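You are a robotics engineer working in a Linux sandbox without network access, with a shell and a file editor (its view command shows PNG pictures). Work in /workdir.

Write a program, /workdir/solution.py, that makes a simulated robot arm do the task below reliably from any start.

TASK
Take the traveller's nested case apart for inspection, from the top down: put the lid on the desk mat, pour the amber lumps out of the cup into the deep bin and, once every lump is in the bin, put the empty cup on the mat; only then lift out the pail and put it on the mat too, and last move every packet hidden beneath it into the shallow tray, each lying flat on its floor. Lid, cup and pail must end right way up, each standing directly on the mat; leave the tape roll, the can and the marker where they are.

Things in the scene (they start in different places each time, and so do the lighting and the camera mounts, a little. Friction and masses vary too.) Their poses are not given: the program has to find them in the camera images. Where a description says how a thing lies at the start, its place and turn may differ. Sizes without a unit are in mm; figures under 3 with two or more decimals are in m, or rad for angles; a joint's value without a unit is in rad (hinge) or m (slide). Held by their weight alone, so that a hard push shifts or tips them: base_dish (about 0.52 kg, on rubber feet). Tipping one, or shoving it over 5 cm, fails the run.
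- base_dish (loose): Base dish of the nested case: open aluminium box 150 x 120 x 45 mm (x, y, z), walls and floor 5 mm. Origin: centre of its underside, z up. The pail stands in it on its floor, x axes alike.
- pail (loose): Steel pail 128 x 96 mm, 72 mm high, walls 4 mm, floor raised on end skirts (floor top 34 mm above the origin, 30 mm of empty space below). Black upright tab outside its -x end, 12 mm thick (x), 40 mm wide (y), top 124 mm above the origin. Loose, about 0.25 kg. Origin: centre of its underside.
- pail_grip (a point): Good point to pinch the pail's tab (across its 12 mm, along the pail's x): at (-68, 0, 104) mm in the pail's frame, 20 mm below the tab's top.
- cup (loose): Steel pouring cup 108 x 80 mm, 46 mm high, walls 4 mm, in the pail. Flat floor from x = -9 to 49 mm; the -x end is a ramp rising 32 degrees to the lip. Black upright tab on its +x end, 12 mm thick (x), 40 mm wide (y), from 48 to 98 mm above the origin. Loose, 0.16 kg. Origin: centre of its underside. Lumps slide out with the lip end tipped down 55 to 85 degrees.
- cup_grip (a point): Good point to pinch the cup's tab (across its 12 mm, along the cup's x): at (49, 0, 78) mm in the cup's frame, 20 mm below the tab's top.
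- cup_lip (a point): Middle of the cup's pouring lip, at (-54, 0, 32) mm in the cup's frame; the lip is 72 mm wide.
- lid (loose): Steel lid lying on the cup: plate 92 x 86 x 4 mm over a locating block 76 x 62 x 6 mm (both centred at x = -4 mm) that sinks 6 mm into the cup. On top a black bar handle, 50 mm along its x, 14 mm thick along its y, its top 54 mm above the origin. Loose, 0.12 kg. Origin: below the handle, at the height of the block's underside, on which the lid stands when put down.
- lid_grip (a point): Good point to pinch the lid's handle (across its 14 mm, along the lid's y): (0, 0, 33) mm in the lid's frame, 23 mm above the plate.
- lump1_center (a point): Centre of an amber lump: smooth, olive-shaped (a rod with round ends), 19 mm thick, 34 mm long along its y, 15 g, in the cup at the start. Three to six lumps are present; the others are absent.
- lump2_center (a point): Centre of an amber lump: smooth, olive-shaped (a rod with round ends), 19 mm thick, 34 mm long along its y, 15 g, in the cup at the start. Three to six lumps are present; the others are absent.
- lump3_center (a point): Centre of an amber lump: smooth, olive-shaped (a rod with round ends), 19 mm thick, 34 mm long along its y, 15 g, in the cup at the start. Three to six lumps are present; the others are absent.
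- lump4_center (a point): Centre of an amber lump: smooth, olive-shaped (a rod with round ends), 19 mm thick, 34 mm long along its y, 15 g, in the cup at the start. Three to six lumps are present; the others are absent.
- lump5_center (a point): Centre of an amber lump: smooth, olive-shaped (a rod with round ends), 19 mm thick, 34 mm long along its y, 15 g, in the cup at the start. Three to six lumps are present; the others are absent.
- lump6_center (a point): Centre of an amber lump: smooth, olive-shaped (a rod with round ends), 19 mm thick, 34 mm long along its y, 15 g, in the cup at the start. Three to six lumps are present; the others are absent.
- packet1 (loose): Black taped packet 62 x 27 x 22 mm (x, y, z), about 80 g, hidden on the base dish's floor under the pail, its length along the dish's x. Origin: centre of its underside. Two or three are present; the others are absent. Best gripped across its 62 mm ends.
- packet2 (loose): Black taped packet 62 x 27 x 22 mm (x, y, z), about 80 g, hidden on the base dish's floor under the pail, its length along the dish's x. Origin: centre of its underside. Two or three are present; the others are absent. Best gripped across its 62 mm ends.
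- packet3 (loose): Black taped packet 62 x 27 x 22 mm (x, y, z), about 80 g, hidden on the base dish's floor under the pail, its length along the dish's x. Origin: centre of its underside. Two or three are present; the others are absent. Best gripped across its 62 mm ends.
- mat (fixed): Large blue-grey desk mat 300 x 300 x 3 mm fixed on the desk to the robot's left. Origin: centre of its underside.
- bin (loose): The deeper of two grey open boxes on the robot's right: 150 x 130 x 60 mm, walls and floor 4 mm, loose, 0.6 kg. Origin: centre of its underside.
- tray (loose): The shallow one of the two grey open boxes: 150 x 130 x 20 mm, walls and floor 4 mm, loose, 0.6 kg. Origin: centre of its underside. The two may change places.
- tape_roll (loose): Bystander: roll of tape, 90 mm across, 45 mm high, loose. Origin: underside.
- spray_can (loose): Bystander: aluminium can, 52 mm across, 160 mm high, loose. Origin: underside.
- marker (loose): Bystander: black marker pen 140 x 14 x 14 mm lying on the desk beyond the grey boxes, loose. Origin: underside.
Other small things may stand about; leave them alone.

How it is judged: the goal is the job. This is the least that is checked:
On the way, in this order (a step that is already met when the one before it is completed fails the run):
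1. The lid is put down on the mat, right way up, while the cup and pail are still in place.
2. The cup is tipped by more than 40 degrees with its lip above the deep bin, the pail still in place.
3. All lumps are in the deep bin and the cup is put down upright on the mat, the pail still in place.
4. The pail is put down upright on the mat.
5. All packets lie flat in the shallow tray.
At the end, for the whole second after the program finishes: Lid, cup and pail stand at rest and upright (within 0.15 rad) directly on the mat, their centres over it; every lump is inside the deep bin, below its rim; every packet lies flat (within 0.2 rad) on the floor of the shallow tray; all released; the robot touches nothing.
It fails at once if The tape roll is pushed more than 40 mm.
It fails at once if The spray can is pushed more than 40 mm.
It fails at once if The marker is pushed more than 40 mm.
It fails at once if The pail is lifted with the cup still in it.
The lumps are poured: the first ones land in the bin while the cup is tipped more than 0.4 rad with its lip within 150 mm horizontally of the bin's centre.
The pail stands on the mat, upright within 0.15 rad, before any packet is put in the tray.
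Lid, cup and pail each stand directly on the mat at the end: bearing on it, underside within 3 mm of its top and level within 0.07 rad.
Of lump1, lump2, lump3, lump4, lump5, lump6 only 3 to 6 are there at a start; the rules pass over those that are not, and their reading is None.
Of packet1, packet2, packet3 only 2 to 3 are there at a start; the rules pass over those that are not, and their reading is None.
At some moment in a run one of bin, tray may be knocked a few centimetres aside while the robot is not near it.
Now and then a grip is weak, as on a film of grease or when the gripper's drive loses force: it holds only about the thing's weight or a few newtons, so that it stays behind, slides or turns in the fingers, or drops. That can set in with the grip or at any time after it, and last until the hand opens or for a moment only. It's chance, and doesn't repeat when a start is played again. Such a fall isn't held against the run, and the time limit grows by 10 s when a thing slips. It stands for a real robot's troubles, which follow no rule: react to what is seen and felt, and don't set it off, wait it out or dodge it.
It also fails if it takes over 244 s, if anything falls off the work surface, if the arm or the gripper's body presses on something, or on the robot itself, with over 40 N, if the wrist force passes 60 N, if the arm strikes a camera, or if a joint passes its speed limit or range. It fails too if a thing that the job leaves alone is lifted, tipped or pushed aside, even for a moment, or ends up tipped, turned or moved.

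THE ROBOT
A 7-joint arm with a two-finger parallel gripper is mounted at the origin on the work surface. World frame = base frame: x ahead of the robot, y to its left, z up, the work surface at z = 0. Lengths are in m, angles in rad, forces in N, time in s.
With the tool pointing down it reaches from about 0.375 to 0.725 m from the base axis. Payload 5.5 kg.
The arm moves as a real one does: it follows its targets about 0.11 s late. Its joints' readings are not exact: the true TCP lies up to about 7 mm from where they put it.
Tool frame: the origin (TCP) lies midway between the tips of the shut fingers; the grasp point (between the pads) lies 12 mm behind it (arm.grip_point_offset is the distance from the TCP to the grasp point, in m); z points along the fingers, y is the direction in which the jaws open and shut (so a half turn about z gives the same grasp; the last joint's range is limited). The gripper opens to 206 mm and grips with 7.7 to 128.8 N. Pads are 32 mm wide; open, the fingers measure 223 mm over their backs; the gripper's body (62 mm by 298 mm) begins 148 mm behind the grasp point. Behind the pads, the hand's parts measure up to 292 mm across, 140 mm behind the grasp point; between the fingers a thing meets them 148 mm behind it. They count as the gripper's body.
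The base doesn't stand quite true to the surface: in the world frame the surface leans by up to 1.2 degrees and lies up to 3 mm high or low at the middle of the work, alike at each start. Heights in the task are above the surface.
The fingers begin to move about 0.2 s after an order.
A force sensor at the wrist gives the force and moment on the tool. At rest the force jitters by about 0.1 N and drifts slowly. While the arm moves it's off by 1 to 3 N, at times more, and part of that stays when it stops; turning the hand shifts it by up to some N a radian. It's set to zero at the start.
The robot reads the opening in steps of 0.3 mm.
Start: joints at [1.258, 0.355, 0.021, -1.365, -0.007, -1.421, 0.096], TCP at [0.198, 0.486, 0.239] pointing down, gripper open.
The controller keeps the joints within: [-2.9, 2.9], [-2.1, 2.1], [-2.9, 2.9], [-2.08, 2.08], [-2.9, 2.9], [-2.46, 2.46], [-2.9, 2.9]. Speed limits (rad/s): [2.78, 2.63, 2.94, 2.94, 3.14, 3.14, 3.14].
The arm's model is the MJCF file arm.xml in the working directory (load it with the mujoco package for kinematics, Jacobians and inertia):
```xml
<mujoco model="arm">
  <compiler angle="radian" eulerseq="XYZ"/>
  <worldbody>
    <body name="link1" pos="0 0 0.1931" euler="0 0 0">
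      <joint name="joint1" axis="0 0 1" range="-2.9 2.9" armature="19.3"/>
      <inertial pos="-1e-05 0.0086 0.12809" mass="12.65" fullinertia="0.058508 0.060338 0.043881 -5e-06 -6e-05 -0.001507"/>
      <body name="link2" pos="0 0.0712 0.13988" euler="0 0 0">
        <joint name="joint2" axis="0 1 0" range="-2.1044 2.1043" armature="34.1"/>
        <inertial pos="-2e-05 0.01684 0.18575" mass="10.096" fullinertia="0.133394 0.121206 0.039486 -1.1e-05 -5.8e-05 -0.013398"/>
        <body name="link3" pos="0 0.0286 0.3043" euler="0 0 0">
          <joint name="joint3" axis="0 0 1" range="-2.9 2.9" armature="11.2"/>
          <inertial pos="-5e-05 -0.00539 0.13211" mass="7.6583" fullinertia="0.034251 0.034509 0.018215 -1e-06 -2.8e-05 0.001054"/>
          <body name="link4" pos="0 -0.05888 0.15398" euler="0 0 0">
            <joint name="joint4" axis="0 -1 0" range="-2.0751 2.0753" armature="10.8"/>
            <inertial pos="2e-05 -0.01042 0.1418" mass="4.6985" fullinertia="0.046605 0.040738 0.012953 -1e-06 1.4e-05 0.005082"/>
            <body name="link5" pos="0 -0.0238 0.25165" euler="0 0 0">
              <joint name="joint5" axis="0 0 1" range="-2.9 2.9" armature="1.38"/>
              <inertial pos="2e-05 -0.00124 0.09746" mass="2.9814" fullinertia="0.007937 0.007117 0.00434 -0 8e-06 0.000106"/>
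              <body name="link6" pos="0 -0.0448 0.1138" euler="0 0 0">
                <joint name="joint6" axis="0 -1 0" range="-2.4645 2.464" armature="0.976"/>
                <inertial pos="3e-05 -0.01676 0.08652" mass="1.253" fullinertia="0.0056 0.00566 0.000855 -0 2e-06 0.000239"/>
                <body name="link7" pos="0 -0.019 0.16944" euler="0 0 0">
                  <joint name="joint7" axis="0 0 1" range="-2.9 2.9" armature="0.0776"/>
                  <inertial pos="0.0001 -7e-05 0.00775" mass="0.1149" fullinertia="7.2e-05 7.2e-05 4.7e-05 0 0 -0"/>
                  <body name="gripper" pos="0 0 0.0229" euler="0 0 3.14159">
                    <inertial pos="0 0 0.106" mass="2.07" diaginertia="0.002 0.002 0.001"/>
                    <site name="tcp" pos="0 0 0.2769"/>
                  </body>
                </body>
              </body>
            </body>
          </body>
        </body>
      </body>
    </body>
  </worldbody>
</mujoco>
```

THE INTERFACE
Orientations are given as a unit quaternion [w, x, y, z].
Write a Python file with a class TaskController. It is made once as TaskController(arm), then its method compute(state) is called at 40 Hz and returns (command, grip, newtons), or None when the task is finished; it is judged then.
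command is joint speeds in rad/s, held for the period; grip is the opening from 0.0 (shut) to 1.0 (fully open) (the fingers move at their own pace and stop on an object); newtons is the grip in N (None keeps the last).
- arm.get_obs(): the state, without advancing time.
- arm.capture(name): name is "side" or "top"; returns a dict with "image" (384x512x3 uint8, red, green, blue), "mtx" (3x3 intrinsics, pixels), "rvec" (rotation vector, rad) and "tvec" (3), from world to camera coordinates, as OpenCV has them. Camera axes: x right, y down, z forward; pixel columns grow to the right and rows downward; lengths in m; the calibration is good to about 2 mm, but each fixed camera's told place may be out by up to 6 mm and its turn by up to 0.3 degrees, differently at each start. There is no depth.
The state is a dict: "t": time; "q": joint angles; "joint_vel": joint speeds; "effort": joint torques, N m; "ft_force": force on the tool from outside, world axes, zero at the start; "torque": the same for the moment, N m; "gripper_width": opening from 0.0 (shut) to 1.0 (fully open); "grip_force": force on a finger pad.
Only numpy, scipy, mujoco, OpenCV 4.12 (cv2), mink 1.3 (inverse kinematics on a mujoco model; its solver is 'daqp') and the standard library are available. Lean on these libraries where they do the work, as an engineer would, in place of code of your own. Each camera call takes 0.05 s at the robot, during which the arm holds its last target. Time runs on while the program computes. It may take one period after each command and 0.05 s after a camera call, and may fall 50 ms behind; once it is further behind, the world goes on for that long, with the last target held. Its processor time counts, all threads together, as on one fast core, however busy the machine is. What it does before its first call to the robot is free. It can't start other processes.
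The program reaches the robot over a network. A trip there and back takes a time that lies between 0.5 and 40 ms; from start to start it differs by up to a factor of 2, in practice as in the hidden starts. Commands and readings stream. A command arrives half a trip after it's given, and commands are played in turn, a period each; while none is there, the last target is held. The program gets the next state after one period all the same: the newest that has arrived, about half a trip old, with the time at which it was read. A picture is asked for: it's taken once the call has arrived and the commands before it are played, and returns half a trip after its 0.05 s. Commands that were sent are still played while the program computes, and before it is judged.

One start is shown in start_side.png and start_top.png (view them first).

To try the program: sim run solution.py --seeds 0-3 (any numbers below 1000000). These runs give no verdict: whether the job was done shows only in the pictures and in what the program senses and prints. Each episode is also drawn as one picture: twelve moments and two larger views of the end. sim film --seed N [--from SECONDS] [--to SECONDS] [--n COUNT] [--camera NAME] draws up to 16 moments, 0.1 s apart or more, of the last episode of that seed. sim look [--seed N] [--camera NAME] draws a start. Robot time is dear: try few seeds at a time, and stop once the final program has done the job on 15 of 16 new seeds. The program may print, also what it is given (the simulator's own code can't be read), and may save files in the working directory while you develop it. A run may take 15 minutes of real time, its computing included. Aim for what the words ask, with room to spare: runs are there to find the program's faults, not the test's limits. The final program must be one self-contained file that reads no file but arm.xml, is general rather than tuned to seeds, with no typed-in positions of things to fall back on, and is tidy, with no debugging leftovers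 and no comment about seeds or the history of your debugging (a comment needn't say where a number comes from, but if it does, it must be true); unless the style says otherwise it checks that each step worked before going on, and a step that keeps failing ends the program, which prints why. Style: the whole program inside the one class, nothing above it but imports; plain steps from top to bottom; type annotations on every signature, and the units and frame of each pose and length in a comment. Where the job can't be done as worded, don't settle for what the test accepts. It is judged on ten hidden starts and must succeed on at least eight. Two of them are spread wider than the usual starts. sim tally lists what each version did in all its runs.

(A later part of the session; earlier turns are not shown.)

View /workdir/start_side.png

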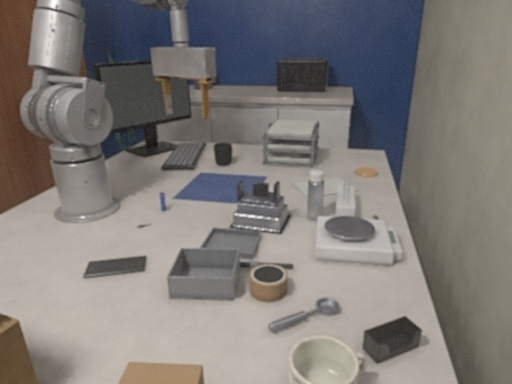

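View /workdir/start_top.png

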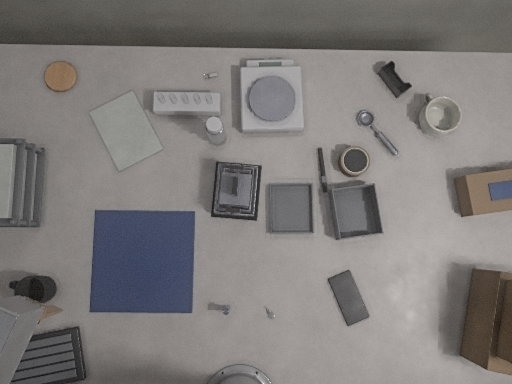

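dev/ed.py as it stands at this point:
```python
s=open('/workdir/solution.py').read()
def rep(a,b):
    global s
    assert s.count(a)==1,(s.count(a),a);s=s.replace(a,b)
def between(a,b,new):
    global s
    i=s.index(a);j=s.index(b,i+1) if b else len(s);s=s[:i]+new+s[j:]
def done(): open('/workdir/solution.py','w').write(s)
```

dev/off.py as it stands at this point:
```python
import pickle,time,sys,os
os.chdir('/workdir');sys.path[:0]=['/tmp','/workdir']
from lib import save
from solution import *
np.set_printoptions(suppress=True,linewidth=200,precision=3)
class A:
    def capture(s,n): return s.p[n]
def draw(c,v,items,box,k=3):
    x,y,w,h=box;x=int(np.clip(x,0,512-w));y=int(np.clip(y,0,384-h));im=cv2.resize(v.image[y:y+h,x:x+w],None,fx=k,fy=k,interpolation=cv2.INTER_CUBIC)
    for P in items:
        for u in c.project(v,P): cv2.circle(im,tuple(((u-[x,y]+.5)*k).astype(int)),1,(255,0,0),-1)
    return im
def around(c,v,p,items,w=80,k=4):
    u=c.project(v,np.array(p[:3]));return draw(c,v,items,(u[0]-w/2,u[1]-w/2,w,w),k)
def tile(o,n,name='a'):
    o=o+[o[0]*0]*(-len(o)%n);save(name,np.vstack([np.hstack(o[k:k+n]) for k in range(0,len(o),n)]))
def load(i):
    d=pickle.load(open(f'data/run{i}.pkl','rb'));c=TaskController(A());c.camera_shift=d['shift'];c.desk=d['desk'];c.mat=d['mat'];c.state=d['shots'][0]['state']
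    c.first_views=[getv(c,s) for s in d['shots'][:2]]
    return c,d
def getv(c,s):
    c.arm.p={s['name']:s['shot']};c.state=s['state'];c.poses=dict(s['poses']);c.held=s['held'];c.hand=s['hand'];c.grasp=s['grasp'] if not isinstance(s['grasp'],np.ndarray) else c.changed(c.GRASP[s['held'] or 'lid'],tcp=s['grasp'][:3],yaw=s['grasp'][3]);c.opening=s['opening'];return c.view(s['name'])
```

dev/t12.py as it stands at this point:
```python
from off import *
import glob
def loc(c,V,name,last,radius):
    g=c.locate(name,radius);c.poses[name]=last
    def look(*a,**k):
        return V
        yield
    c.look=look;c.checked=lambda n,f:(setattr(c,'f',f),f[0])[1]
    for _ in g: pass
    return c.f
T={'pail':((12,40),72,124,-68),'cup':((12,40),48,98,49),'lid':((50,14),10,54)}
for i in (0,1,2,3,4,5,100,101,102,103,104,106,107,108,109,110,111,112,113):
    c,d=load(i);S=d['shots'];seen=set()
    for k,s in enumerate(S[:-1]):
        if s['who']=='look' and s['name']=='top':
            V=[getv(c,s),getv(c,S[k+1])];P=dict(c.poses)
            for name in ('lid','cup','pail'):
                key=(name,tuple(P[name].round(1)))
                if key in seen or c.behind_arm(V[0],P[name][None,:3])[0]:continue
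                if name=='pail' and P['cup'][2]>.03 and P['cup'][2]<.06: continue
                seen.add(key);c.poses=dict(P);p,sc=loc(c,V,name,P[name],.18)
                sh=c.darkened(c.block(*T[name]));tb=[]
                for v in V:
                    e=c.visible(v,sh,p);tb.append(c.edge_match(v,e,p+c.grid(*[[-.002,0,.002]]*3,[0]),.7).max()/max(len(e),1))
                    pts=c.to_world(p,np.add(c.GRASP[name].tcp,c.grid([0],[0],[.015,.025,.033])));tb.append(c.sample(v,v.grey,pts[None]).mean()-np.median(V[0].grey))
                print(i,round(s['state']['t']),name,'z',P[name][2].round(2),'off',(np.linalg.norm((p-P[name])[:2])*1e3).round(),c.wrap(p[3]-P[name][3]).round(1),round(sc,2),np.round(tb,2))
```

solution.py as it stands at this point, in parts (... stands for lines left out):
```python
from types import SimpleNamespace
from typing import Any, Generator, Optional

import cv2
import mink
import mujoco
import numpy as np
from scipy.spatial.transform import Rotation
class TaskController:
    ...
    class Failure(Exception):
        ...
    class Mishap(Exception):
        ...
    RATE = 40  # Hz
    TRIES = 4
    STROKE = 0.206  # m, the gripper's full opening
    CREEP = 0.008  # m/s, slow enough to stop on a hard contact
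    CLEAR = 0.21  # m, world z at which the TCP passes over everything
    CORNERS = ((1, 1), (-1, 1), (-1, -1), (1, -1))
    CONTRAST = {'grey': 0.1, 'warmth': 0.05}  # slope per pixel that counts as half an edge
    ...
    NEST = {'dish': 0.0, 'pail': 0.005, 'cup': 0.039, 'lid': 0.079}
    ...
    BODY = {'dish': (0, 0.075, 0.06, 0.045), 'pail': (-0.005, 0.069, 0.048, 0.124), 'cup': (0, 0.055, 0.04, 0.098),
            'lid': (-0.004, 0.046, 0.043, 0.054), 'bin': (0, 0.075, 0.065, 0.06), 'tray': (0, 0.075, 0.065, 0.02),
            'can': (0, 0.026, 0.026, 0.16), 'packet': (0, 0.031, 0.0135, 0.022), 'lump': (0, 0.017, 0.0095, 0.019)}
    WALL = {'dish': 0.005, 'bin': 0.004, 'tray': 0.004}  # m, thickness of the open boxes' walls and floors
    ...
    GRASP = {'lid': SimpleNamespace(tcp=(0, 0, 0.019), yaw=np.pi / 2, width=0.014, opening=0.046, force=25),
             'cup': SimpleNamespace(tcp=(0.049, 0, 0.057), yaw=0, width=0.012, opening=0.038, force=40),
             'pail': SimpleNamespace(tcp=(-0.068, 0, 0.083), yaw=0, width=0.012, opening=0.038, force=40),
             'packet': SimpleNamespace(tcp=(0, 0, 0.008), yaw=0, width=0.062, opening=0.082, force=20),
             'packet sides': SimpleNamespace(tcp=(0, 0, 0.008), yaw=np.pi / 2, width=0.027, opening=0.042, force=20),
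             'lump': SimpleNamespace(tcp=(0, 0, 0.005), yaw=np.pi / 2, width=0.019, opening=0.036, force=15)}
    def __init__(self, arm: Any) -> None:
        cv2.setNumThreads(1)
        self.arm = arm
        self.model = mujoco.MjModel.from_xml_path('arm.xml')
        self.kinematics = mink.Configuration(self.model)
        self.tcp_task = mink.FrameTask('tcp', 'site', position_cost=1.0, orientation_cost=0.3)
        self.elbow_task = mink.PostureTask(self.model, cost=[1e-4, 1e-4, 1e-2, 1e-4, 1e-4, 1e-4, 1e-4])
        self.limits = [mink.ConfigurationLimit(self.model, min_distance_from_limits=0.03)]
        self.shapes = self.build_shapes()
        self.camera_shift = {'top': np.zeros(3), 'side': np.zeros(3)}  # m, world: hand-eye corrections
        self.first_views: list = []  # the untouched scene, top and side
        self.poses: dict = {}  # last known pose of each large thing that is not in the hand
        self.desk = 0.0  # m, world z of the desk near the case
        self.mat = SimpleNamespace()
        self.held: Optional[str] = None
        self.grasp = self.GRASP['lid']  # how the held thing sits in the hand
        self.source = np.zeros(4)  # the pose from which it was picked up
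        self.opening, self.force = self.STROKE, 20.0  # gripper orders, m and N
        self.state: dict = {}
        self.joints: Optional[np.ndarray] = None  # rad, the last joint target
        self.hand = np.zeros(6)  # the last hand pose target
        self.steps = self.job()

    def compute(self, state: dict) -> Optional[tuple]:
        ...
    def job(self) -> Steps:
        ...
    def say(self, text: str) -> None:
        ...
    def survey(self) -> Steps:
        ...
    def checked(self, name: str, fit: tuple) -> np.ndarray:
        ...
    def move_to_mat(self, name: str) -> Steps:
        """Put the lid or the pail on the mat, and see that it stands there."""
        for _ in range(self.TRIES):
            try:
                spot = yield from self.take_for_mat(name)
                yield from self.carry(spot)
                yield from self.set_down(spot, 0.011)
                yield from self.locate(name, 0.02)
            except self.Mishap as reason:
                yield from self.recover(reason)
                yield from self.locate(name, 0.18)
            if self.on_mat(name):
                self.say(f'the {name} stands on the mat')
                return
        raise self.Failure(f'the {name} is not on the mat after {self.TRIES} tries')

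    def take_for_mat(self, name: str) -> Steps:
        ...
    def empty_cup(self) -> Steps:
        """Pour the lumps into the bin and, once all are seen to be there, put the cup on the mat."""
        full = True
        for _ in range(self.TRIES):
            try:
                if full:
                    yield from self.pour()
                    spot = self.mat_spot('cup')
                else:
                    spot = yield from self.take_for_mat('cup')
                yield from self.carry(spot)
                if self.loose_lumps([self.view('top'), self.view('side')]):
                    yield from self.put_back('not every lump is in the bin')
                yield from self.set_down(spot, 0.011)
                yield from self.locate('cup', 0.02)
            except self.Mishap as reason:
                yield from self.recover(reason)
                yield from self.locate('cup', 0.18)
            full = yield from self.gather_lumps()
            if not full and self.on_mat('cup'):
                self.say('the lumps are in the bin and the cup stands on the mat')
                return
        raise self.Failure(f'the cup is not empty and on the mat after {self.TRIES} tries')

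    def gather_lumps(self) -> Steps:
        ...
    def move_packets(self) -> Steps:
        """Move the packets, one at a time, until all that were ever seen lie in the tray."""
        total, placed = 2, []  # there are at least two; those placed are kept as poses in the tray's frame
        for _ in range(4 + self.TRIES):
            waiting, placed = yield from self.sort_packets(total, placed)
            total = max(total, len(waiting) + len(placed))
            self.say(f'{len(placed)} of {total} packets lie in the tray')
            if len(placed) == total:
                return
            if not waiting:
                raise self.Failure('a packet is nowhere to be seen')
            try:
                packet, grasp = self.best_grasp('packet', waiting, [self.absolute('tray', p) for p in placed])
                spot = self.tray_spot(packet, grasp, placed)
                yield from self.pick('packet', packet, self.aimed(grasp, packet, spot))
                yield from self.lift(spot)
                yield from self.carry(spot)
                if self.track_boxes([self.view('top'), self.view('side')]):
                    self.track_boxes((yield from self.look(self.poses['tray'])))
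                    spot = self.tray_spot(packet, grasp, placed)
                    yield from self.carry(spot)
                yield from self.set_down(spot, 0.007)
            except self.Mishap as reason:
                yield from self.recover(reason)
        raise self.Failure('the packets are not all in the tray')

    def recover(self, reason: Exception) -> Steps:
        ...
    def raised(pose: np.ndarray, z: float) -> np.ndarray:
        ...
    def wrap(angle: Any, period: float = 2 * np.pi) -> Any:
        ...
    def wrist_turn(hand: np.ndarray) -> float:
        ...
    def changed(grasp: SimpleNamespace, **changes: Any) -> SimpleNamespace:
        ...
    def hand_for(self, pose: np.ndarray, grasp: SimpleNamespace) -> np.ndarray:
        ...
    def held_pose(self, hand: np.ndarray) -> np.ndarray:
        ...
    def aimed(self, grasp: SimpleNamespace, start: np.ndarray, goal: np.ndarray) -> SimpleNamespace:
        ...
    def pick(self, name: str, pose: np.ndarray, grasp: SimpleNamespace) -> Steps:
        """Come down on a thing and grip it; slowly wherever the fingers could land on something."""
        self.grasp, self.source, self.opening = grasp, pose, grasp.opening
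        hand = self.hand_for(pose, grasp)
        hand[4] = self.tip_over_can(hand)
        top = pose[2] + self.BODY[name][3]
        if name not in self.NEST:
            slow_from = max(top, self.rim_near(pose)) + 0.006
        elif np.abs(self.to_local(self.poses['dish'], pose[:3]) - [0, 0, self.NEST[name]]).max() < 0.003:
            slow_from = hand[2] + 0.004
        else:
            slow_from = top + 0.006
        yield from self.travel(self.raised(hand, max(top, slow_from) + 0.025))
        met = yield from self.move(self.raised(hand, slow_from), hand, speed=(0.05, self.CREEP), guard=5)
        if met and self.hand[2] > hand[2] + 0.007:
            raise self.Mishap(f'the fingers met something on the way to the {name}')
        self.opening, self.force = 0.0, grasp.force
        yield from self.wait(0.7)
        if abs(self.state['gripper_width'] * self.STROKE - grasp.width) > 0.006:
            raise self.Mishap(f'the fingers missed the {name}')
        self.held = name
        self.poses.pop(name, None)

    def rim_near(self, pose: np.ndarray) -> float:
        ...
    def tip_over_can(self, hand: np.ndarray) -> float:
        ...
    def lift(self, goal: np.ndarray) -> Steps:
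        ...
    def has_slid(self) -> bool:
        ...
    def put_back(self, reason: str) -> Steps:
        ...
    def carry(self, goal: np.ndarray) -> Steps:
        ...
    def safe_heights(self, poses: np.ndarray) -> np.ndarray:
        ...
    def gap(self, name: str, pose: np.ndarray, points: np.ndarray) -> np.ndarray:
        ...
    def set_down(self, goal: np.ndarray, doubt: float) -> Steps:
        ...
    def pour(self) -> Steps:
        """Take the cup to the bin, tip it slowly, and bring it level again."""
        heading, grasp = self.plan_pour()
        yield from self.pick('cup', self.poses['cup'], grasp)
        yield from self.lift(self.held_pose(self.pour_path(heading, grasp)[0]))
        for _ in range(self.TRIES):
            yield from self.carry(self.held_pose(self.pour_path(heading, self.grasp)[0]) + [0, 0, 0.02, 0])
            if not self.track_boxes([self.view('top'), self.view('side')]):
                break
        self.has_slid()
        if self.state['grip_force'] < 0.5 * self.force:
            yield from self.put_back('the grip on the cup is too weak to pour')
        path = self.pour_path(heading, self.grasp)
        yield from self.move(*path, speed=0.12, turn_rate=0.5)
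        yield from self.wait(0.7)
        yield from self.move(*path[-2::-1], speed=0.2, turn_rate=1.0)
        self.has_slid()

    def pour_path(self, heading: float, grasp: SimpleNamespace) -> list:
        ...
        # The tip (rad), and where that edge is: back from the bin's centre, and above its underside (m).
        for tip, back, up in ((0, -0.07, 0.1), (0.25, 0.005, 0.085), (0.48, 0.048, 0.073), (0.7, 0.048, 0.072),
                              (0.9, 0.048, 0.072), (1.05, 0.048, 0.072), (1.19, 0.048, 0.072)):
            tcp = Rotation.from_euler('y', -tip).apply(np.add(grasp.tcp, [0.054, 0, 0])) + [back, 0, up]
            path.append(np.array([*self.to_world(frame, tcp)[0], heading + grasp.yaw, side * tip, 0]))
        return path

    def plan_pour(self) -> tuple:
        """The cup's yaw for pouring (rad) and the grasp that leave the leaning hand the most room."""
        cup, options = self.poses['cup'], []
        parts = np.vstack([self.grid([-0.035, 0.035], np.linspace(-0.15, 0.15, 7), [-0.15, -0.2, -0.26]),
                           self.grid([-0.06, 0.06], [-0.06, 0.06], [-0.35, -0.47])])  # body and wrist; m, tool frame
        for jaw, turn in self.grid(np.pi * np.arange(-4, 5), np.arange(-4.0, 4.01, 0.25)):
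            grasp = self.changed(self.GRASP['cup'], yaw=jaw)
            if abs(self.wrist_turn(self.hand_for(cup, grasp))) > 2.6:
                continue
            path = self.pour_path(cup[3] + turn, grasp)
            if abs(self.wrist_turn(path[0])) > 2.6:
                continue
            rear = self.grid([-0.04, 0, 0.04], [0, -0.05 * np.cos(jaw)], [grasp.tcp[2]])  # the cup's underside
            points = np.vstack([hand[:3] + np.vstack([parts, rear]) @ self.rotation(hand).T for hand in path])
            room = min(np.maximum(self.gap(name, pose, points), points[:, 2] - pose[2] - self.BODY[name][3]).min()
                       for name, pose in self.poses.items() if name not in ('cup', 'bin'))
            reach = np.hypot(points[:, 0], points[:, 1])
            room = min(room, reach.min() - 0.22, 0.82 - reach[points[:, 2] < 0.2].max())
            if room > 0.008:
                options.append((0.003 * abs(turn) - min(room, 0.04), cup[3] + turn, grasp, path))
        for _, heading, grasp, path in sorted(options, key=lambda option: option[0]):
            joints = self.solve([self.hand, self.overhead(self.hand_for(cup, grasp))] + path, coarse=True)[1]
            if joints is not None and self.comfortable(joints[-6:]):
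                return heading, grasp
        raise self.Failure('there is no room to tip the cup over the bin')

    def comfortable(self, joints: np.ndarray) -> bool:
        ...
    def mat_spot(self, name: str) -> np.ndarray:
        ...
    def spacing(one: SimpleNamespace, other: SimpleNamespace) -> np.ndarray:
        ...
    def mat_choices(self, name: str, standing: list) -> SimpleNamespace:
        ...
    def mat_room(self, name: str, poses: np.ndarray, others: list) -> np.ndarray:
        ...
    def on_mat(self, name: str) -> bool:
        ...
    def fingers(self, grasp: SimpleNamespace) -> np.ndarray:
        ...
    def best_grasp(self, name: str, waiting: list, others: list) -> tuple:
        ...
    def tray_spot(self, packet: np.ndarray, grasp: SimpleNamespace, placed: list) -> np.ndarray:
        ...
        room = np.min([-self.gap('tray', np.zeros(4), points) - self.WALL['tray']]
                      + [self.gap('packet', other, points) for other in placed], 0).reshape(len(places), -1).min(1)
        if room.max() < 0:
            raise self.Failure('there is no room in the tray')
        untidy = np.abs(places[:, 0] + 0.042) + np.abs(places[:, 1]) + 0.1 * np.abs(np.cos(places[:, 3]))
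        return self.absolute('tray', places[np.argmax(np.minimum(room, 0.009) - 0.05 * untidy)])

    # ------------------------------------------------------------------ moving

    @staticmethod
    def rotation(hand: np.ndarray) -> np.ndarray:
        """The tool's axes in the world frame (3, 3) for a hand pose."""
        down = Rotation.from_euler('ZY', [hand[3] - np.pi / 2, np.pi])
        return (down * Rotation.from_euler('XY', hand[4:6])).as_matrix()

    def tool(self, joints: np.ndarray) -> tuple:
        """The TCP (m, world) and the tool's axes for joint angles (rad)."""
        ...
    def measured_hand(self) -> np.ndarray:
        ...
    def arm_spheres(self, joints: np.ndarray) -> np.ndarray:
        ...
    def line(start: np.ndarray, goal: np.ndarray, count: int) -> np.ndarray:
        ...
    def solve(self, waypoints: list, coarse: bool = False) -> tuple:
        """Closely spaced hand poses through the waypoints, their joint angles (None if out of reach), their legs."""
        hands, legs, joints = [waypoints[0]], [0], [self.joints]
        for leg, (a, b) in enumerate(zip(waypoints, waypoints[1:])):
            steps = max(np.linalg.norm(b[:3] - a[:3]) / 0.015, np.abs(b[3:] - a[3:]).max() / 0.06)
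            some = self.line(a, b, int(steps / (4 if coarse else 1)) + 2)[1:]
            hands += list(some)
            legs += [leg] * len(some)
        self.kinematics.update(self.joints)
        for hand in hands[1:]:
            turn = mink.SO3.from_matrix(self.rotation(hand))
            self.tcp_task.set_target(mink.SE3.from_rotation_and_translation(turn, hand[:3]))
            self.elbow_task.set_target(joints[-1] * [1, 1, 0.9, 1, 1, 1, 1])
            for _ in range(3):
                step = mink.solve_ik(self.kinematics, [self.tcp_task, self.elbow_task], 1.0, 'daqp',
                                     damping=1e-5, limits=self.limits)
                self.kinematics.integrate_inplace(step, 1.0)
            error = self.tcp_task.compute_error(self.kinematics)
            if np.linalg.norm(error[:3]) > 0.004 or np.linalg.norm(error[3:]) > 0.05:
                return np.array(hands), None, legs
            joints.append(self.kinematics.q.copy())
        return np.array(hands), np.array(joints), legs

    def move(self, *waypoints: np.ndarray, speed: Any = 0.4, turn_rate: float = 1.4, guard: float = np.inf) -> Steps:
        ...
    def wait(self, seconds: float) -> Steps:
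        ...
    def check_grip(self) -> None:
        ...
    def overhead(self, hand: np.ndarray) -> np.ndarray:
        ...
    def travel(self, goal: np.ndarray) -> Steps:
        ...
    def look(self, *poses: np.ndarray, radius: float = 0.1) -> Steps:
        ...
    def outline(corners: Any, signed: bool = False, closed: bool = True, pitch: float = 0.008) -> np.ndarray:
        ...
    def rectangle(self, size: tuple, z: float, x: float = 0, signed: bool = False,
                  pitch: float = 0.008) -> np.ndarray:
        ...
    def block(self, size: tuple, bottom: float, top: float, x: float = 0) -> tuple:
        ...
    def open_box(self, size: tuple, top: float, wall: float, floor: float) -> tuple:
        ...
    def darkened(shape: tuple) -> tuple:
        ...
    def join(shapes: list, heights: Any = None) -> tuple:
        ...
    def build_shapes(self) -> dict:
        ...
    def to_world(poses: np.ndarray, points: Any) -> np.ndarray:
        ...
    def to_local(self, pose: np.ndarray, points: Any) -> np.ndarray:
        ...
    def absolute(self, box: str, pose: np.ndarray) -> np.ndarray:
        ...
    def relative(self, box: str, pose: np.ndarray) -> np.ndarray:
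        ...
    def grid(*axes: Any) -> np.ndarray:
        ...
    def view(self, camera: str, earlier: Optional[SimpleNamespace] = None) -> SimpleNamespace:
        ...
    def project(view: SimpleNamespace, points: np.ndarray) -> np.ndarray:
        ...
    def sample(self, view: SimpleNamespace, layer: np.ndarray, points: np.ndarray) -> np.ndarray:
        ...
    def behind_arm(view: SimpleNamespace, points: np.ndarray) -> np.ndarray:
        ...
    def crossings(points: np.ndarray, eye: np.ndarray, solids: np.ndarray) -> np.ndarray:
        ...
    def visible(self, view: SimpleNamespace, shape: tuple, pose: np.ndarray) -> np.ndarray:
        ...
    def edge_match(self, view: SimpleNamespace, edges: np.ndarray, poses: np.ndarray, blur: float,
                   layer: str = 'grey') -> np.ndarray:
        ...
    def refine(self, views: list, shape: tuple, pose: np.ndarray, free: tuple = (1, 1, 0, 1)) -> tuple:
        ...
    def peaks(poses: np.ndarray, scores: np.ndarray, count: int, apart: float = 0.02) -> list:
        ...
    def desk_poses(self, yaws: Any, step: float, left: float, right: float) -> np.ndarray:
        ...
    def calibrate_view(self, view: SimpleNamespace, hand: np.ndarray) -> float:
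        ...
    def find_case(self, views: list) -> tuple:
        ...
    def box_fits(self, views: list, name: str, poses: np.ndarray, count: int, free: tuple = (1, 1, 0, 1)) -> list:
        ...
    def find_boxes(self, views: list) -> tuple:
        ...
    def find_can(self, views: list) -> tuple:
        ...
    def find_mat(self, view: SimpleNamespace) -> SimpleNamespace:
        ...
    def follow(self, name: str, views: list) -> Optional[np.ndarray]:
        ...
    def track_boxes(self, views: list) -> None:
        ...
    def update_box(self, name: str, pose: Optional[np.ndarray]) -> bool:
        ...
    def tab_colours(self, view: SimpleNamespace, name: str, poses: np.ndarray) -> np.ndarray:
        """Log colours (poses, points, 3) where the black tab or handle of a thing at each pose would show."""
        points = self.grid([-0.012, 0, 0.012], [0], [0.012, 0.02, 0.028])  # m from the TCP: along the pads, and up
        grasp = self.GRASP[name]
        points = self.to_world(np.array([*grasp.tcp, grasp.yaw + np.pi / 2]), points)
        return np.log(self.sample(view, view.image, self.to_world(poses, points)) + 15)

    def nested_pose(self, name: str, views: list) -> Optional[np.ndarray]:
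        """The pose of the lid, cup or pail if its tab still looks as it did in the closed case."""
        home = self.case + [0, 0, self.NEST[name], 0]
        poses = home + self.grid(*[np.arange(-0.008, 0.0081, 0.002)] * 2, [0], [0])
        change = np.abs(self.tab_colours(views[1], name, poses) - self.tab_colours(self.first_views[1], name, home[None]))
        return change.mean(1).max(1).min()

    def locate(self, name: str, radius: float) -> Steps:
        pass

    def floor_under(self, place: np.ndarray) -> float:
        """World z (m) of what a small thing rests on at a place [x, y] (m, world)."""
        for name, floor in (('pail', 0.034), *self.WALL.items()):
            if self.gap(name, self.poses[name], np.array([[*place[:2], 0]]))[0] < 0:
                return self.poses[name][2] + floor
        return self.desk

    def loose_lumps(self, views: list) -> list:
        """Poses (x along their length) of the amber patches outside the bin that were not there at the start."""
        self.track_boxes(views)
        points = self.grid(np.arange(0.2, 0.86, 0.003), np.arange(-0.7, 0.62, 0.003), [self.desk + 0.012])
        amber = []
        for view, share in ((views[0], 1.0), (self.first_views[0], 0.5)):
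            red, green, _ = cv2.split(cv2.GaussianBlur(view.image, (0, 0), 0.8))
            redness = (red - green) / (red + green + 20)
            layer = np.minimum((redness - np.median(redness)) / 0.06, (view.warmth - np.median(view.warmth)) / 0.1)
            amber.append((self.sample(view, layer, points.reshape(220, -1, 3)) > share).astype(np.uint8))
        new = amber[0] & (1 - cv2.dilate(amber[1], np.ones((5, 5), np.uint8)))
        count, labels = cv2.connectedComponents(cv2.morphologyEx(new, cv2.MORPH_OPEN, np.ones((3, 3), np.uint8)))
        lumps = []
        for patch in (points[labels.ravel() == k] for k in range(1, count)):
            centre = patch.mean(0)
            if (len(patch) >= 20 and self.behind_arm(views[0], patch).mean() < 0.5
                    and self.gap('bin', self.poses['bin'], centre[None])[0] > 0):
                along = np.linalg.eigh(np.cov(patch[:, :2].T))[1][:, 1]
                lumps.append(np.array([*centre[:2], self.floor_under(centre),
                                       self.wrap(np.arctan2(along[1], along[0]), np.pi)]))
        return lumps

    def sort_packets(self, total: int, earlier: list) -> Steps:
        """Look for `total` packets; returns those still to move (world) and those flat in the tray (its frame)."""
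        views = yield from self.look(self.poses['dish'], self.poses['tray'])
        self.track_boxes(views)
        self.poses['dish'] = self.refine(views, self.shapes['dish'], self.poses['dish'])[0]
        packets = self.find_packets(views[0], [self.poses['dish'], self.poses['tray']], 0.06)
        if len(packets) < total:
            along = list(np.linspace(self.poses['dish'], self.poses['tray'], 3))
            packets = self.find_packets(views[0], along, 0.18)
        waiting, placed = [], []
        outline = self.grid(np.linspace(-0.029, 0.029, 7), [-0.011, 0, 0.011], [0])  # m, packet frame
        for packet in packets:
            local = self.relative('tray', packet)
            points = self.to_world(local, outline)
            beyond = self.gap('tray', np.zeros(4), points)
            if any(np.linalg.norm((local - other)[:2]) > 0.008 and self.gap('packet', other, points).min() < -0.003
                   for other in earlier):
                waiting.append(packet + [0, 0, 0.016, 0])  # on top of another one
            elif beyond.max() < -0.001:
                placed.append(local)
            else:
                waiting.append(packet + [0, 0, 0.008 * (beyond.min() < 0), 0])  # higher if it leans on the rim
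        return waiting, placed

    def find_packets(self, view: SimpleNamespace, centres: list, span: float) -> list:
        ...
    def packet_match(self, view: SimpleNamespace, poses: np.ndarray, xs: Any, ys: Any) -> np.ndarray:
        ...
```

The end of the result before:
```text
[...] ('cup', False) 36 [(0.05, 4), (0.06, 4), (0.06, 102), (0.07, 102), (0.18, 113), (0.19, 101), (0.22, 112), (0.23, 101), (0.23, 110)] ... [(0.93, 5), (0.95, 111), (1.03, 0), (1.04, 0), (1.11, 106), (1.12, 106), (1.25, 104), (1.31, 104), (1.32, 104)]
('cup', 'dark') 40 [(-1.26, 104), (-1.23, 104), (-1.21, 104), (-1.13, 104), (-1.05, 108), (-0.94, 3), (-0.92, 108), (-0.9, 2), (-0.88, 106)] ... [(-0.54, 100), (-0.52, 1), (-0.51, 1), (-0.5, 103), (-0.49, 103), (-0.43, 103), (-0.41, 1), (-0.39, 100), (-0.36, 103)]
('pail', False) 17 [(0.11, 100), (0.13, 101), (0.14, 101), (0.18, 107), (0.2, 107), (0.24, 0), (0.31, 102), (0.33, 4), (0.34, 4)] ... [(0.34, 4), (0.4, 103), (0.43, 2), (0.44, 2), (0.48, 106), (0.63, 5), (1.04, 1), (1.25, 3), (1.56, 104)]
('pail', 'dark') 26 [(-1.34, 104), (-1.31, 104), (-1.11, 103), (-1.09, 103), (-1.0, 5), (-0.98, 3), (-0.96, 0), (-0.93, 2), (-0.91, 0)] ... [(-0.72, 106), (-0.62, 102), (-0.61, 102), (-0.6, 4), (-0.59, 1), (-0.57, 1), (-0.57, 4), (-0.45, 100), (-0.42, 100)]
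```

```bash
cd /workdir/dev; python - <<'E'
from ed import *
between("    def nested_pose(","    def floor_under(",'''    def nest_change(self, name: str, side: SimpleNamespace) -> float:
        """How much (log colour) the place of a thing's tab in the case has changed since the start."""
        home = self.case + [0, 0, self.NEST[name], 0]
        now = self.tab_colours(side, name, home + self.grid(*[np.arange(-0.008, 0.0081, 0.002)] * 2, [0], [0]))
        return np.abs(now - self.tab_colours(self.first_views[1], name, home[None])).mean(1).max(1).min()

    def locate(self, name: str) -> Steps:
        """Find the lid, cup or pail again: where it was let go, in the case, or upright on the desk."""
        last, home = self.poses.pop(name), self.case + [0, 0, self.NEST[name], 0]
        standing = last[2] < self.desk + 0.015
        views = yield from self.look(last, radius=0.08 if standing else 0.22)
        self.track_boxes(views)
        change = self.nest_change(name, views[1])
        if np.linalg.norm((last - home)[:2]) < 0.015 and change < 0.3:
            pose, score = self.refine(views, self.shapes[name], home, (1, 1, 1, 1))
            self.poses[name] = pose if name == 'lid' and score > 0.3 else home
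            return
        pose, score = self.refine(views, self.shapes[name], self.raised(last, self.desk), (1, 1, 1, 1))
        if standing and score > 0.18 and np.linalg.norm((pose - last)[:2]) < 0.015:
            self.poses[name] = last
            return
        pose = self.find_upright(name, views, last)
        if pose is None and change > 0.15:
            raise self.Failure(f'the {name} is not to be seen standing upright')
        self.poses[name] = home if pose is None else pose

    def find_upright(self, name: str, views: list, near: np.ndarray) -> Optional[np.ndarray]:
        """The pose of a lid, cup or pail that has come to stand on the desk near a pose, if it has."""
        centre, length, width, _ = self.BODY[name]
        start = self.raised(near, self.desk)
        poses = start + self.grid(*[np.arange(-0.176, 0.177, 0.008)] * 2, [0], np.arange(-np.pi, np.pi, 0.13))
        footprint = self.grid(centre + np.linspace(-length, length, 3), np.linspace(-width, width, 3), [0])
        for other, place in self.poses.items():
            gaps = self.gap(other, place, self.to_world(poses, footprint).reshape(-1, 3)).reshape(len(poses), -1)
            poses = poses[(gaps.min(1) > -0.006) | ((gaps.max(1) < 0) & (other in ('bin', 'tray')))]
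        edges = self.visible(views[0], self.shapes[name], start)[::3]
        scores = (self.edge_match(views[0], edges, poses, 1.4)
                  - 0.5 * self.edge_match(self.first_views[0], edges, poses, 1.4).clip(0))
        best, found = 0.28, None
        for pose in [peak + [0, 0, 0, turn] for peak in self.peaks(poses, scores, 6) for turn in (0, np.pi)]:
            pose, score = self.refine(views, self.shapes[name], pose, (1, 1, 1, 1))
            before = self.refine(self.first_views, self.shapes[name], pose, (0, 0, 0, 0))[1]
            darkness = np.median(views[0].grey) - self.tab_colours(views[1], name, pose[None]).max(2).mean()
            score += 0.15 * min(darkness, 0.6) - 0.5 * max(before, 0)
            if score > best:
                best, found = score, np.array([*pose[:3], self.wrap(pose[3])])
        return found

''')
rep("""                yield from self.locate(name, 0.02)
            except self.Mishap as reason:
                yield from self.recover(reason)
                yield from self.locate(name, 0.18)
""","""            except self.Mishap as reason:
                yield from self.recover(reason)
            yield from self.locate(name)
""")
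rep("""                yield from self.locate('cup', 0.02)
            except self.Mishap as reason:
                yield from self.recover(reason)
                yield from self.locate('cup', 0.18)
""","""            except self.Mishap as reason:
                yield from self.recover(reason)
            yield from self.locate('cup')
""")
rep("""                if self.track_boxes([self.view('top'), self.view('side')]):
                    self.track_boxes((yield from self.look(self.poses['tray'])))
""","""                seen = self.follow('tray', [self.view('top'), self.view('side')])
                if seen is not None and np.linalg.norm((seen - self.poses['tray'])[:2]) > 0.015:
                    self.track_boxes((yield from self.look(self.poses['tray'])))
""")
rep("if not self.track_boxes([self.view('top'), self.view('side')]):","if not self.update_box('bin', self.follow('bin', [self.view('top'), self.view('side')])):")
rep("""        if name not in self.NEST:
            slow_from = max(top, self.rim_near(pose)) + 0.006
        elif np.abs(self.to_local(self.poses['dish'], pose[:3]) - [0, 0, self.NEST[name]]).max() < 0.003:
            slow_from = hand[2] + 0.004
        else:
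            slow_from = top + 0.006
""","""        untouched = name in self.NEST and name not in self.handled
        slow_from = hand[2] + 0.004 if untouched else max(top, self.rim_near(pose)) + 0.008
        self.handled.add(name)
""")
rep("        self.held: Optional","        self.case = np.zeros(4)  # pose of the closed case\n        self.handled: set = set()  # the things that the fingers have been at\n        self.held: Optional")
rep("    # ------------------------------------------------------------------ moving\n\n    @staticmethod\n    def rotation","    # ------------------------------------------------------------------ moving\n\n    @staticmethod\n    def rotation")
rep("        self.track_boxes(views)\n        points = self.grid(np.arange(0.2, 0.86","        self.update_box('bin', self.follow('bin', views))\n        points = self.grid(np.arange(0.2, 0.86")
done()
E
cat > t12.py <<'E'
from off import *
out=[]
for i in (0,1,2,3,4,5,100,101,102,103,104,106,107,108,109,110,111,112,113):
    c,d=load(i);S=d['shots'];seen=set();c.case=[s for s in S if s['poses']][0]['poses']['dish'];c.say=lambda t:0
    for k,s in enumerate(S[:-1]):
        if s['who']=='look' and s['name']=='top':
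            V=[getv(c,s),getv(c,S[k+1])];P=dict(c.poses)
            for name in ('lid','cup','pail'):
                if name in seen or np.linalg.norm((P[name]-c.case)[:2])<.02: continue
                seen.add(name);c.poses=dict(P);c.track_boxes(V);del c.poses[name];t=time.time()
                p=c.find_upright(name,V,P[name]+[.05,-.06,0,.5]);q=c.refine(V,c.shapes[name],c.raised(P[name],c.desk),(1,1,1,1))
                print(i,name,'z',P[name][2].round(2),None if p is None else ((np.linalg.norm((p-P[name])[:2])*1e3).round().item(),c.wrap(p[3]-P[name][3]).round(1).item()),'near',round(q[1],2),((q[0]-P[name])[:2]*1e3).round(),round(time.time()-t,1))
E
OMP_NUM_THREADS=1 python t12.py
```

```text
0 lid z 0.0 (7.0, 0.0) near 0.49 [ 5. -6.] 2.8
0 cup z 0.0 (5.0, 0.0) near 0.35 [ 5. -3.] 2.7
0 pail z 0.0 (4.0, 0.0) near 0.36 [ 4. -2.] 2.4
1 lid z 0.0 (5.0, -0.0) near 0.4 [ 3. -4.] 2.5
1 cup z 0.0 (4.0, -0.0) near 0.3 [ 3. -3.] 2.6
1 pail z 0.0 (9.0, -3.0) near 0.27 [-4. -6.] 1.9
2 lid z 0.0 (5.0, 0.0) near 0.56 [4. 3.] 2.8
2 cup z 0.0 (7.0, 0.0) near 0.36 [ 5. -7.] 3.0
2 pail z 0.0 (5.0, -0.0) near 0.37 [ 4. -3.] 2.2
3 lid z 0.01 (5.0, 0.0) near 0.42 [ 3. -5.] 2.6
3 cup z 0.01 (7.0, -0.0) near 0.29 [ 3. -7.] 2.5
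3 pail z 0.01 (3.0, -0.0) near 0.36 [ 1. -3.] 2.1
4 lid z 0.01 (5.0, -0.0) near 0.4 [ 4. -1.] 2.2
4 cup z 0.0 (7.0, 0.0) near 0.26 [ 5. -5.] 1.8
4 pail z 0.01 (5.0, -0.0) near 0.26 [ 5. -3.] 1.6
5 lid z 0.0 (4.0, 0.0) near 0.49 [4. 1.] 2.4
5 cup z 0.0 (7.0, -0.0) near 0.29 [  6. -14.] 2.4
5 pail z 0.01 (6.0, 0.0) near 0.35 [ 5. -3.] 2.2
100 lid z 0.01 (3.0, 0.0) near 0.42 [ 3. -2.] 2.6
100 cup z 0.01 (5.0, 0.0) near 0.2 [  2. -13.] 2.5
100 pail z 0.01 (4.0, 3.1) near 0.29 [ 5. -2.] 2.0
101 lid z 0.11 (26.0, 0.1) near 0.4 [  7. -26.] 2.4
101 cup z 0.0 (7.0, 0.1) near 0.25 [1. 4.] 2.5
101 pail z 0.0 (3.0, -0.0) near 0.32 [2. 2.] 2.3
102 lid z 0.01 (3.0, 0.0) near 0.36 [3. 0.] 2.3
102 cup z 0.01 (3.0, 0.0) near 0.3 [ 2. -3.] 2.3
102 pail z 0.01 (4.0, 0.0) near 0.33 [ 3. -3.] 1.6
103 lid z 0.14 (23.0, 0.2) near 0.3 [  8. -22.] 1.8
103 cup z 0.01 (5.0, 0.0) near 0.33 [ 6. -3.] 2.2
103 pail z 0.01 (4.0, -0.0) near 0.41 [ 4. -2.] 1.5
104 lid z 0.01 (5.0, 0.0) near 0.41 [ 1. -5.] 2.1
104 cup z 0.01 (2.0, 0.0) near 0.3 [ 0. -3.] 2.7
104 pail z 0.01 (2.0, 0.0) near 0.33 [-1.  1.] 2.2
106 lid z 0.01 (8.0, -0.0) near 0.59 [8. 3.] 2.7
106 cup z 0.01 (5.0, -0.0) near 0.34 [ 5. -4.] 2.4
106 pail z 0.01 (5.0, -0.0) near 0.43 [ 5. -2.] 1.9
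107 lid z 0.01 (5.0, -0.0) near 0.44 [ 5. -3.] 2.9
107 cup z 0.01 (6.0, -0.0) near 0.27 [ 2. -5.] 2.5
107 pail z 0.01 (4.0, 0.0) near 0.37 [ 4. -2.] 2.0
108 lid z 0.14 (41.0, 0.2) near 0.1 [  2. -11.] 2.6
108 cup z 0.01 (5.0, -0.0) near 0.31 [ 1. -5.] 2.7
108 pail z 0.01 (4.0, 0.0) near 0.35 [ 1. -4.] 2.2
109 lid z 0.16 None near 0.14 [3. 9.] 1.4
110 lid z 0.0 (5.0, -0.0) near 0.45 [ 4. -3.] 2.1
110 cup z 0.14 None near 0.08 [-6. 11.] 1.6
111 lid z 0.01 (6.0, -0.0) near 0.41 [ 5. -1.] 2.0
111 cup z 0.15 None near 0.13 [-7. 18.] 1.4
112 lid z 0.01 (5.0, 0.0) near 0.38 [4. 4.] 1.8
112 cup z 0.14 None near 0.08 [2. 4.] 1.5
113 lid z 0.01 (5.0, -0.0) near 0.37 [5. 3.] 2.2
113 cup z 0.14 None near 0.12 [-18. -20.] 1.5
```

```bash
cd /workdir/dev; python - <<'E'
from ed import *
rep("""            darkness = np.median(views[0].grey) - self.tab_colours(views[1], name, pose[None]).max(2).mean()
            score += 0.15 * min(darkness, 0.6) - 0.5 * max(before, 0)
""","""            darkness = [np.median(views[0].grey) - self.tab_colours(view, name, pose[None]).max(2).mean()
                        for view in views]
            score += 0.08 * np.minimum(darkness, 0.6).sum() - 0.5 * max(before, 0)
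""")
rep("        self.tcp_task = mink.FrameTask('tcp', 'site', position_cost=1.0, orientation_cost=0.3)","        # Position outweighs orientation, so that at the limits of reach the hand leans a little instead of missing.\n        self.tcp_task = mink.FrameTask('tcp', 'site', position_cost=1.0, orientation_cost=0.06)")
rep("> 0.004 or np.linalg.norm(error[3:]) > 0.05:","> 0.003 or np.linalg.norm(error[3:]) > 0.13:")
rep("""        for _ in range(self.TRIES):
            yield from self.carry(self.held_pose(self.pour_path(heading, self.grasp)[0]) + [0, 0, 0.02, 0])
            if not self.update_box('bin', self.follow('bin', [self.view('top'), self.view('side')])):
                break
        self.has_slid()
""","""        yield from self.carry(self.held_pose(self.pour_path(heading, grasp)[0]) + [0, 0, 0.02, 0])
        if self.update_box('bin', self.follow('bin', [self.view('top'), self.view('side')])):
            heading = self.plan_pour(self.held_pose(self.hand), [grasp])[0]
            yield from self.carry(self.held_pose(self.pour_path(heading, grasp)[0]) + [0, 0, 0.02, 0])
        self.has_slid()
""")
rep("""        heading, grasp = self.plan_pour()
""","""        grasps = [self.changed(self.GRASP['cup'], yaw=k * np.pi) for k in range(-4, 5)]
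        heading, grasp = self.plan_pour(self.poses['cup'], [
            grasp for grasp in grasps if abs(self.wrist_turn(self.hand_for(self.poses['cup'], grasp))) < 2.6])
""")
rep('''    def plan_pour(self) -> tuple:
        """The cup's yaw for pouring (rad) and the grasp that leave the leaning hand the most room."""
        cup, options = self.poses['cup'], []
''','''    def plan_pour(self, cup: np.ndarray, grasps: list) -> tuple:
        """For the cup at a pose: the yaw for pouring (rad), and the grasp, that leave the leaning hand most room."""
        options = []
''')
rep("""        for jaw, turn in self.grid(np.pi * np.arange(-4, 5), np.arange(-4.0, 4.01, 0.25)):
            grasp = self.changed(self.GRASP['cup'], yaw=jaw)
            if abs(self.wrist_turn(self.hand_for(cup, grasp))) > 2.6:
                continue
""","""        for grasp, turn in itertools.product(grasps, np.arange(-4.0, 4.01, 0.125)):
""")
rep("-0.05 * np.cos(jaw)], [grasp.tcp[2]])  # the cup's underside","-0.05 * np.cos(grasp.yaw)], [grasp.tcp[2]])  # the cup's underside")
rep("from types import","import itertools\nfrom types import")
done()
E
OMP_NUM_THREADS=1 python t12.py | grep -E "pail|None" | cut -c1-40 | tr '\n' ';'; cat > t14.py <<'E'
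from off import *
c,d=load(0);st=d['shots'][0]['state'];r=np.random.default_rng(0)
def reset():
    c.joints=st['q'].copy();c.hand=np.array([0,0,0,-.4,0,0]);c.state=st;c.hand=c.measured_hand()
def run(g):
    m=0
    for q in g: m=max(m,np.abs(q-c.joints).max()*40);c.joints=q
    return m
for R in (.33,.35,.37,.39,.41,.75,.77,.79,.81):
    reset();c.held=None;h=np.array([R*np.cos(-.5),R*np.sin(-.5),.012,-1.6,0,0])
    try:
        m=run(c.travel(c.raised(h,.08)));m2=run(c.move(h,speed=.06));p,A_=c.tool(c.joints);print(R,((p-h[:3])*1e3).round(1),np.arccos(-A_[2,2]).round(3),round(m,2),round(m2,2),c.joints.round(2))
    except c.Failure as e: print(R,e)
bad=0;N=0
for k in range(250):
    case=np.array([r.uniform(.45,.7),r.uniform(-.1,.15),.005,r.uniform(-.55,.55)]);b=np.array([r.uniform(.36,.64),r.uniform(-.54,-.06),.005,r.uniform(-.6,.6)])
    if np.linalg.norm((case-b)[:2])<.15 or not .39<np.hypot(*b[:2])<.77: continue
    N+=1;reset();run(c.travel(np.array([.36,0,.24,-1.57,0,0])));c.desk=.005
    c.poses={n:case+[0,0,z,0] for n,z in c.NEST.items() if n!='lid'};c.poses.update(bin=b,can=np.array([.77,.08,0,0]),tray=np.array([.3,-.6,0,0]));c.held=None
    try:
        G=[c.changed(c.GRASP['cup'],yaw=k*np.pi) for k in range(-4,5)];cup=c.poses['cup'];t=time.time()
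        h,g=c.plan_pour(cup,[g for g in G if abs(c.wrist_turn(c.hand_for(cup,g)))<2.6]);t=time.time()-t
        run(c.travel(c.hand_for(cup,g)));c.grasp=g;c.held='cup';del c.poses['cup'];c.check_grip=lambda:0
        P=c.pour_path(h,g);m=max(run(c.carry(c.held_pose(P[0])+[0,0,.02,0])),run(c.move(*P,speed=.12,turn_rate=.5)));e=np.abs(c.tool(c.joints)[1]-c.rotation(P[-1])).max();run(c.move(*P[-2::-1],speed=.2,turn_rate=1))
        if m>1.65 or e>.02 or t>1.5:print('hm',b,m,e,t)
    except c.Failure as e: bad+=1;print(case,b,np.hypot(*b[:2]).round(2),e)
print(bad,N)
E
OMP_NUM_THREADS=1 python t14.py
```

```text
0 pail z 0.0 (4.0, 0.0) near 0.36 [ 4. -;1 pail z 0.0 (7.0, -3.0) near 0.27 [-4. ;2 pail z 0.0 (5.0, -0.0) near 0.37 [ 4. ;3 pail z 0.01 (3.0, -0.0) near 0.36 [ 1.;4 pail z 0.01 (5.0, -0.0) near 0.26 [ 5.;5 pail z 0.01 (6.0, 0.0) near 0.35 [ 5. ;100 pail z 0.01 (4.0, 3.1) near 0.29 [ 5;101 pail z 0.0 (3.0, -0.0) near 0.32 [2.;102 pail z 0.01 (4.0, 0.0) near 0.33 [ 3;103 pail z 0.01 (4.0, -0.0) near 0.41 [ ;104 pail z 0.01 (2.0, 0.0) near 0.33 [-1;106 pail z 0.01 (5.0, 0.0) near 0.43 [ 5;107 pail z 0.01 (4.0, 0.0) near 0.37 [ 4;108 pail z 0.01 (4.0, 0.0) near 0.35 [ 1;109 lid z 0.16 None near 0.14 [3. 9.] 1.;110 cup z 0.14 None near 0.08 [-6. 11.] ;111 cup z 0.15 None near 0.13 [-7. 18.] ;112 cup z 0.14 None near 0.08 [2. 4.] 1.;113 cup z 0.14 None near 0.12 [-18. -20.;0.33 [ 0.1 -0.   0. ] 0.012 1.27 0.35 [ 0.15  0.54 -0.69 -2.05  0.51 -0.74 -0.83]
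0.35 [ 0.1 -0.   0. ] 0.01 1.22 0.29 [ 0.03  0.48 -0.51 -2.05  0.35 -0.72 -0.68]
0.37 [ 0.1 -0.   0. ] 0.008 1.18 0.27 [-0.11  0.43 -0.34 -2.05  0.22 -0.71 -0.56]
0.39 [ 0. -0.  0.] 0.006 1.13 0.21 [-0.24  0.4  -0.17 -2.05  0.11 -0.71 -0.46]
0.41 [ 0. -0.  0.] 0.002 1.09 0.17 [-0.37  0.39 -0.02 -2.05  0.01 -0.71 -0.37]
0.75 [ 0. -0.  0.] 0.0 1.6 0.14 [-0.44  1.03  0.   -0.78 -0.   -1.33 -0.41]
0.77 [ 0. -0.  0.] 0.0 1.6 0.15 [-0.44  1.1   0.   -0.64 -0.   -1.41 -0.41]
0.79 [ 0. -0.  0.] 0.0 1.6 0.25 [-0.44  1.18  0.   -0.46 -0.   -1.5  -0.41]
0.81 cannot reach [ 0.711 -0.388  0.08  -1.6    0.     0.   ]
[ 0.581 -0.078  0.005  0.53 ] [ 0.52  -0.537  0.005  0.327] 0.75 there is no room to tip the cup over the bin
[ 0.494 -0.003  0.005 -0.481] [ 0.563 -0.498  0.005 -0.126] 0.75 there is no room to tip the cup over the bin
[ 0.699  0.095  0.005 -0.016] [ 0.478 -0.119  0.005 -0.496] 0.49 cannot reach [ 0.748  0.095  0.235 -3.158  0.     0.   ]
[0.508 0.087 0.005 0.158] [ 0.563 -0.5    0.005 -0.177] 0.75 there is no room to tip the cup over the bin
[ 0.474 -0.099  0.005 -0.195] [ 0.637 -0.413  0.005  0.397] 0.76 there is no room to tip the cup over the bin
[0.696 0.109 0.005 0.306] [ 0.609 -0.237  0.005 -0.172] 0.65 cannot reach [ 0.743  0.124  0.235 -2.836  0.     0.   ]
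[0.618 0.042 0.005 0.141] [ 0.611 -0.458  0.005 -0.42 ] 0.76 there is no room to tip the cup over the bin
[ 0.582  0.016  0.005 -0.305] [ 0.572 -0.484  0.005 -0.303] 0.75 there is no room to tip the cup over the bin
[0.512 0.093 0.005 0.283] [ 0.597 -0.474  0.005  0.297] 0.76 there is no room to tip the cup over the bin
[ 0.698  0.13   0.005 -0.231] [ 0.588 -0.497  0.005  0.495] 0.77 there is no room to tip the cup over the bin
[0.677 0.001 0.005 0.352] [ 0.611 -0.431  0.005 -0.561] 0.75 there is no room to tip the cup over the bin
[ 0.665  0.014  0.005 -0.411] [ 0.599 -0.148  0.005 -0.437] 0.62 there is no room to tip the cup over the bin
[ 0.51  -0.099  0.005 -0.514] [ 0.637 -0.422  0.005 -0.551] 0.76 there is no room to tip the cup over the bin
13 222
```

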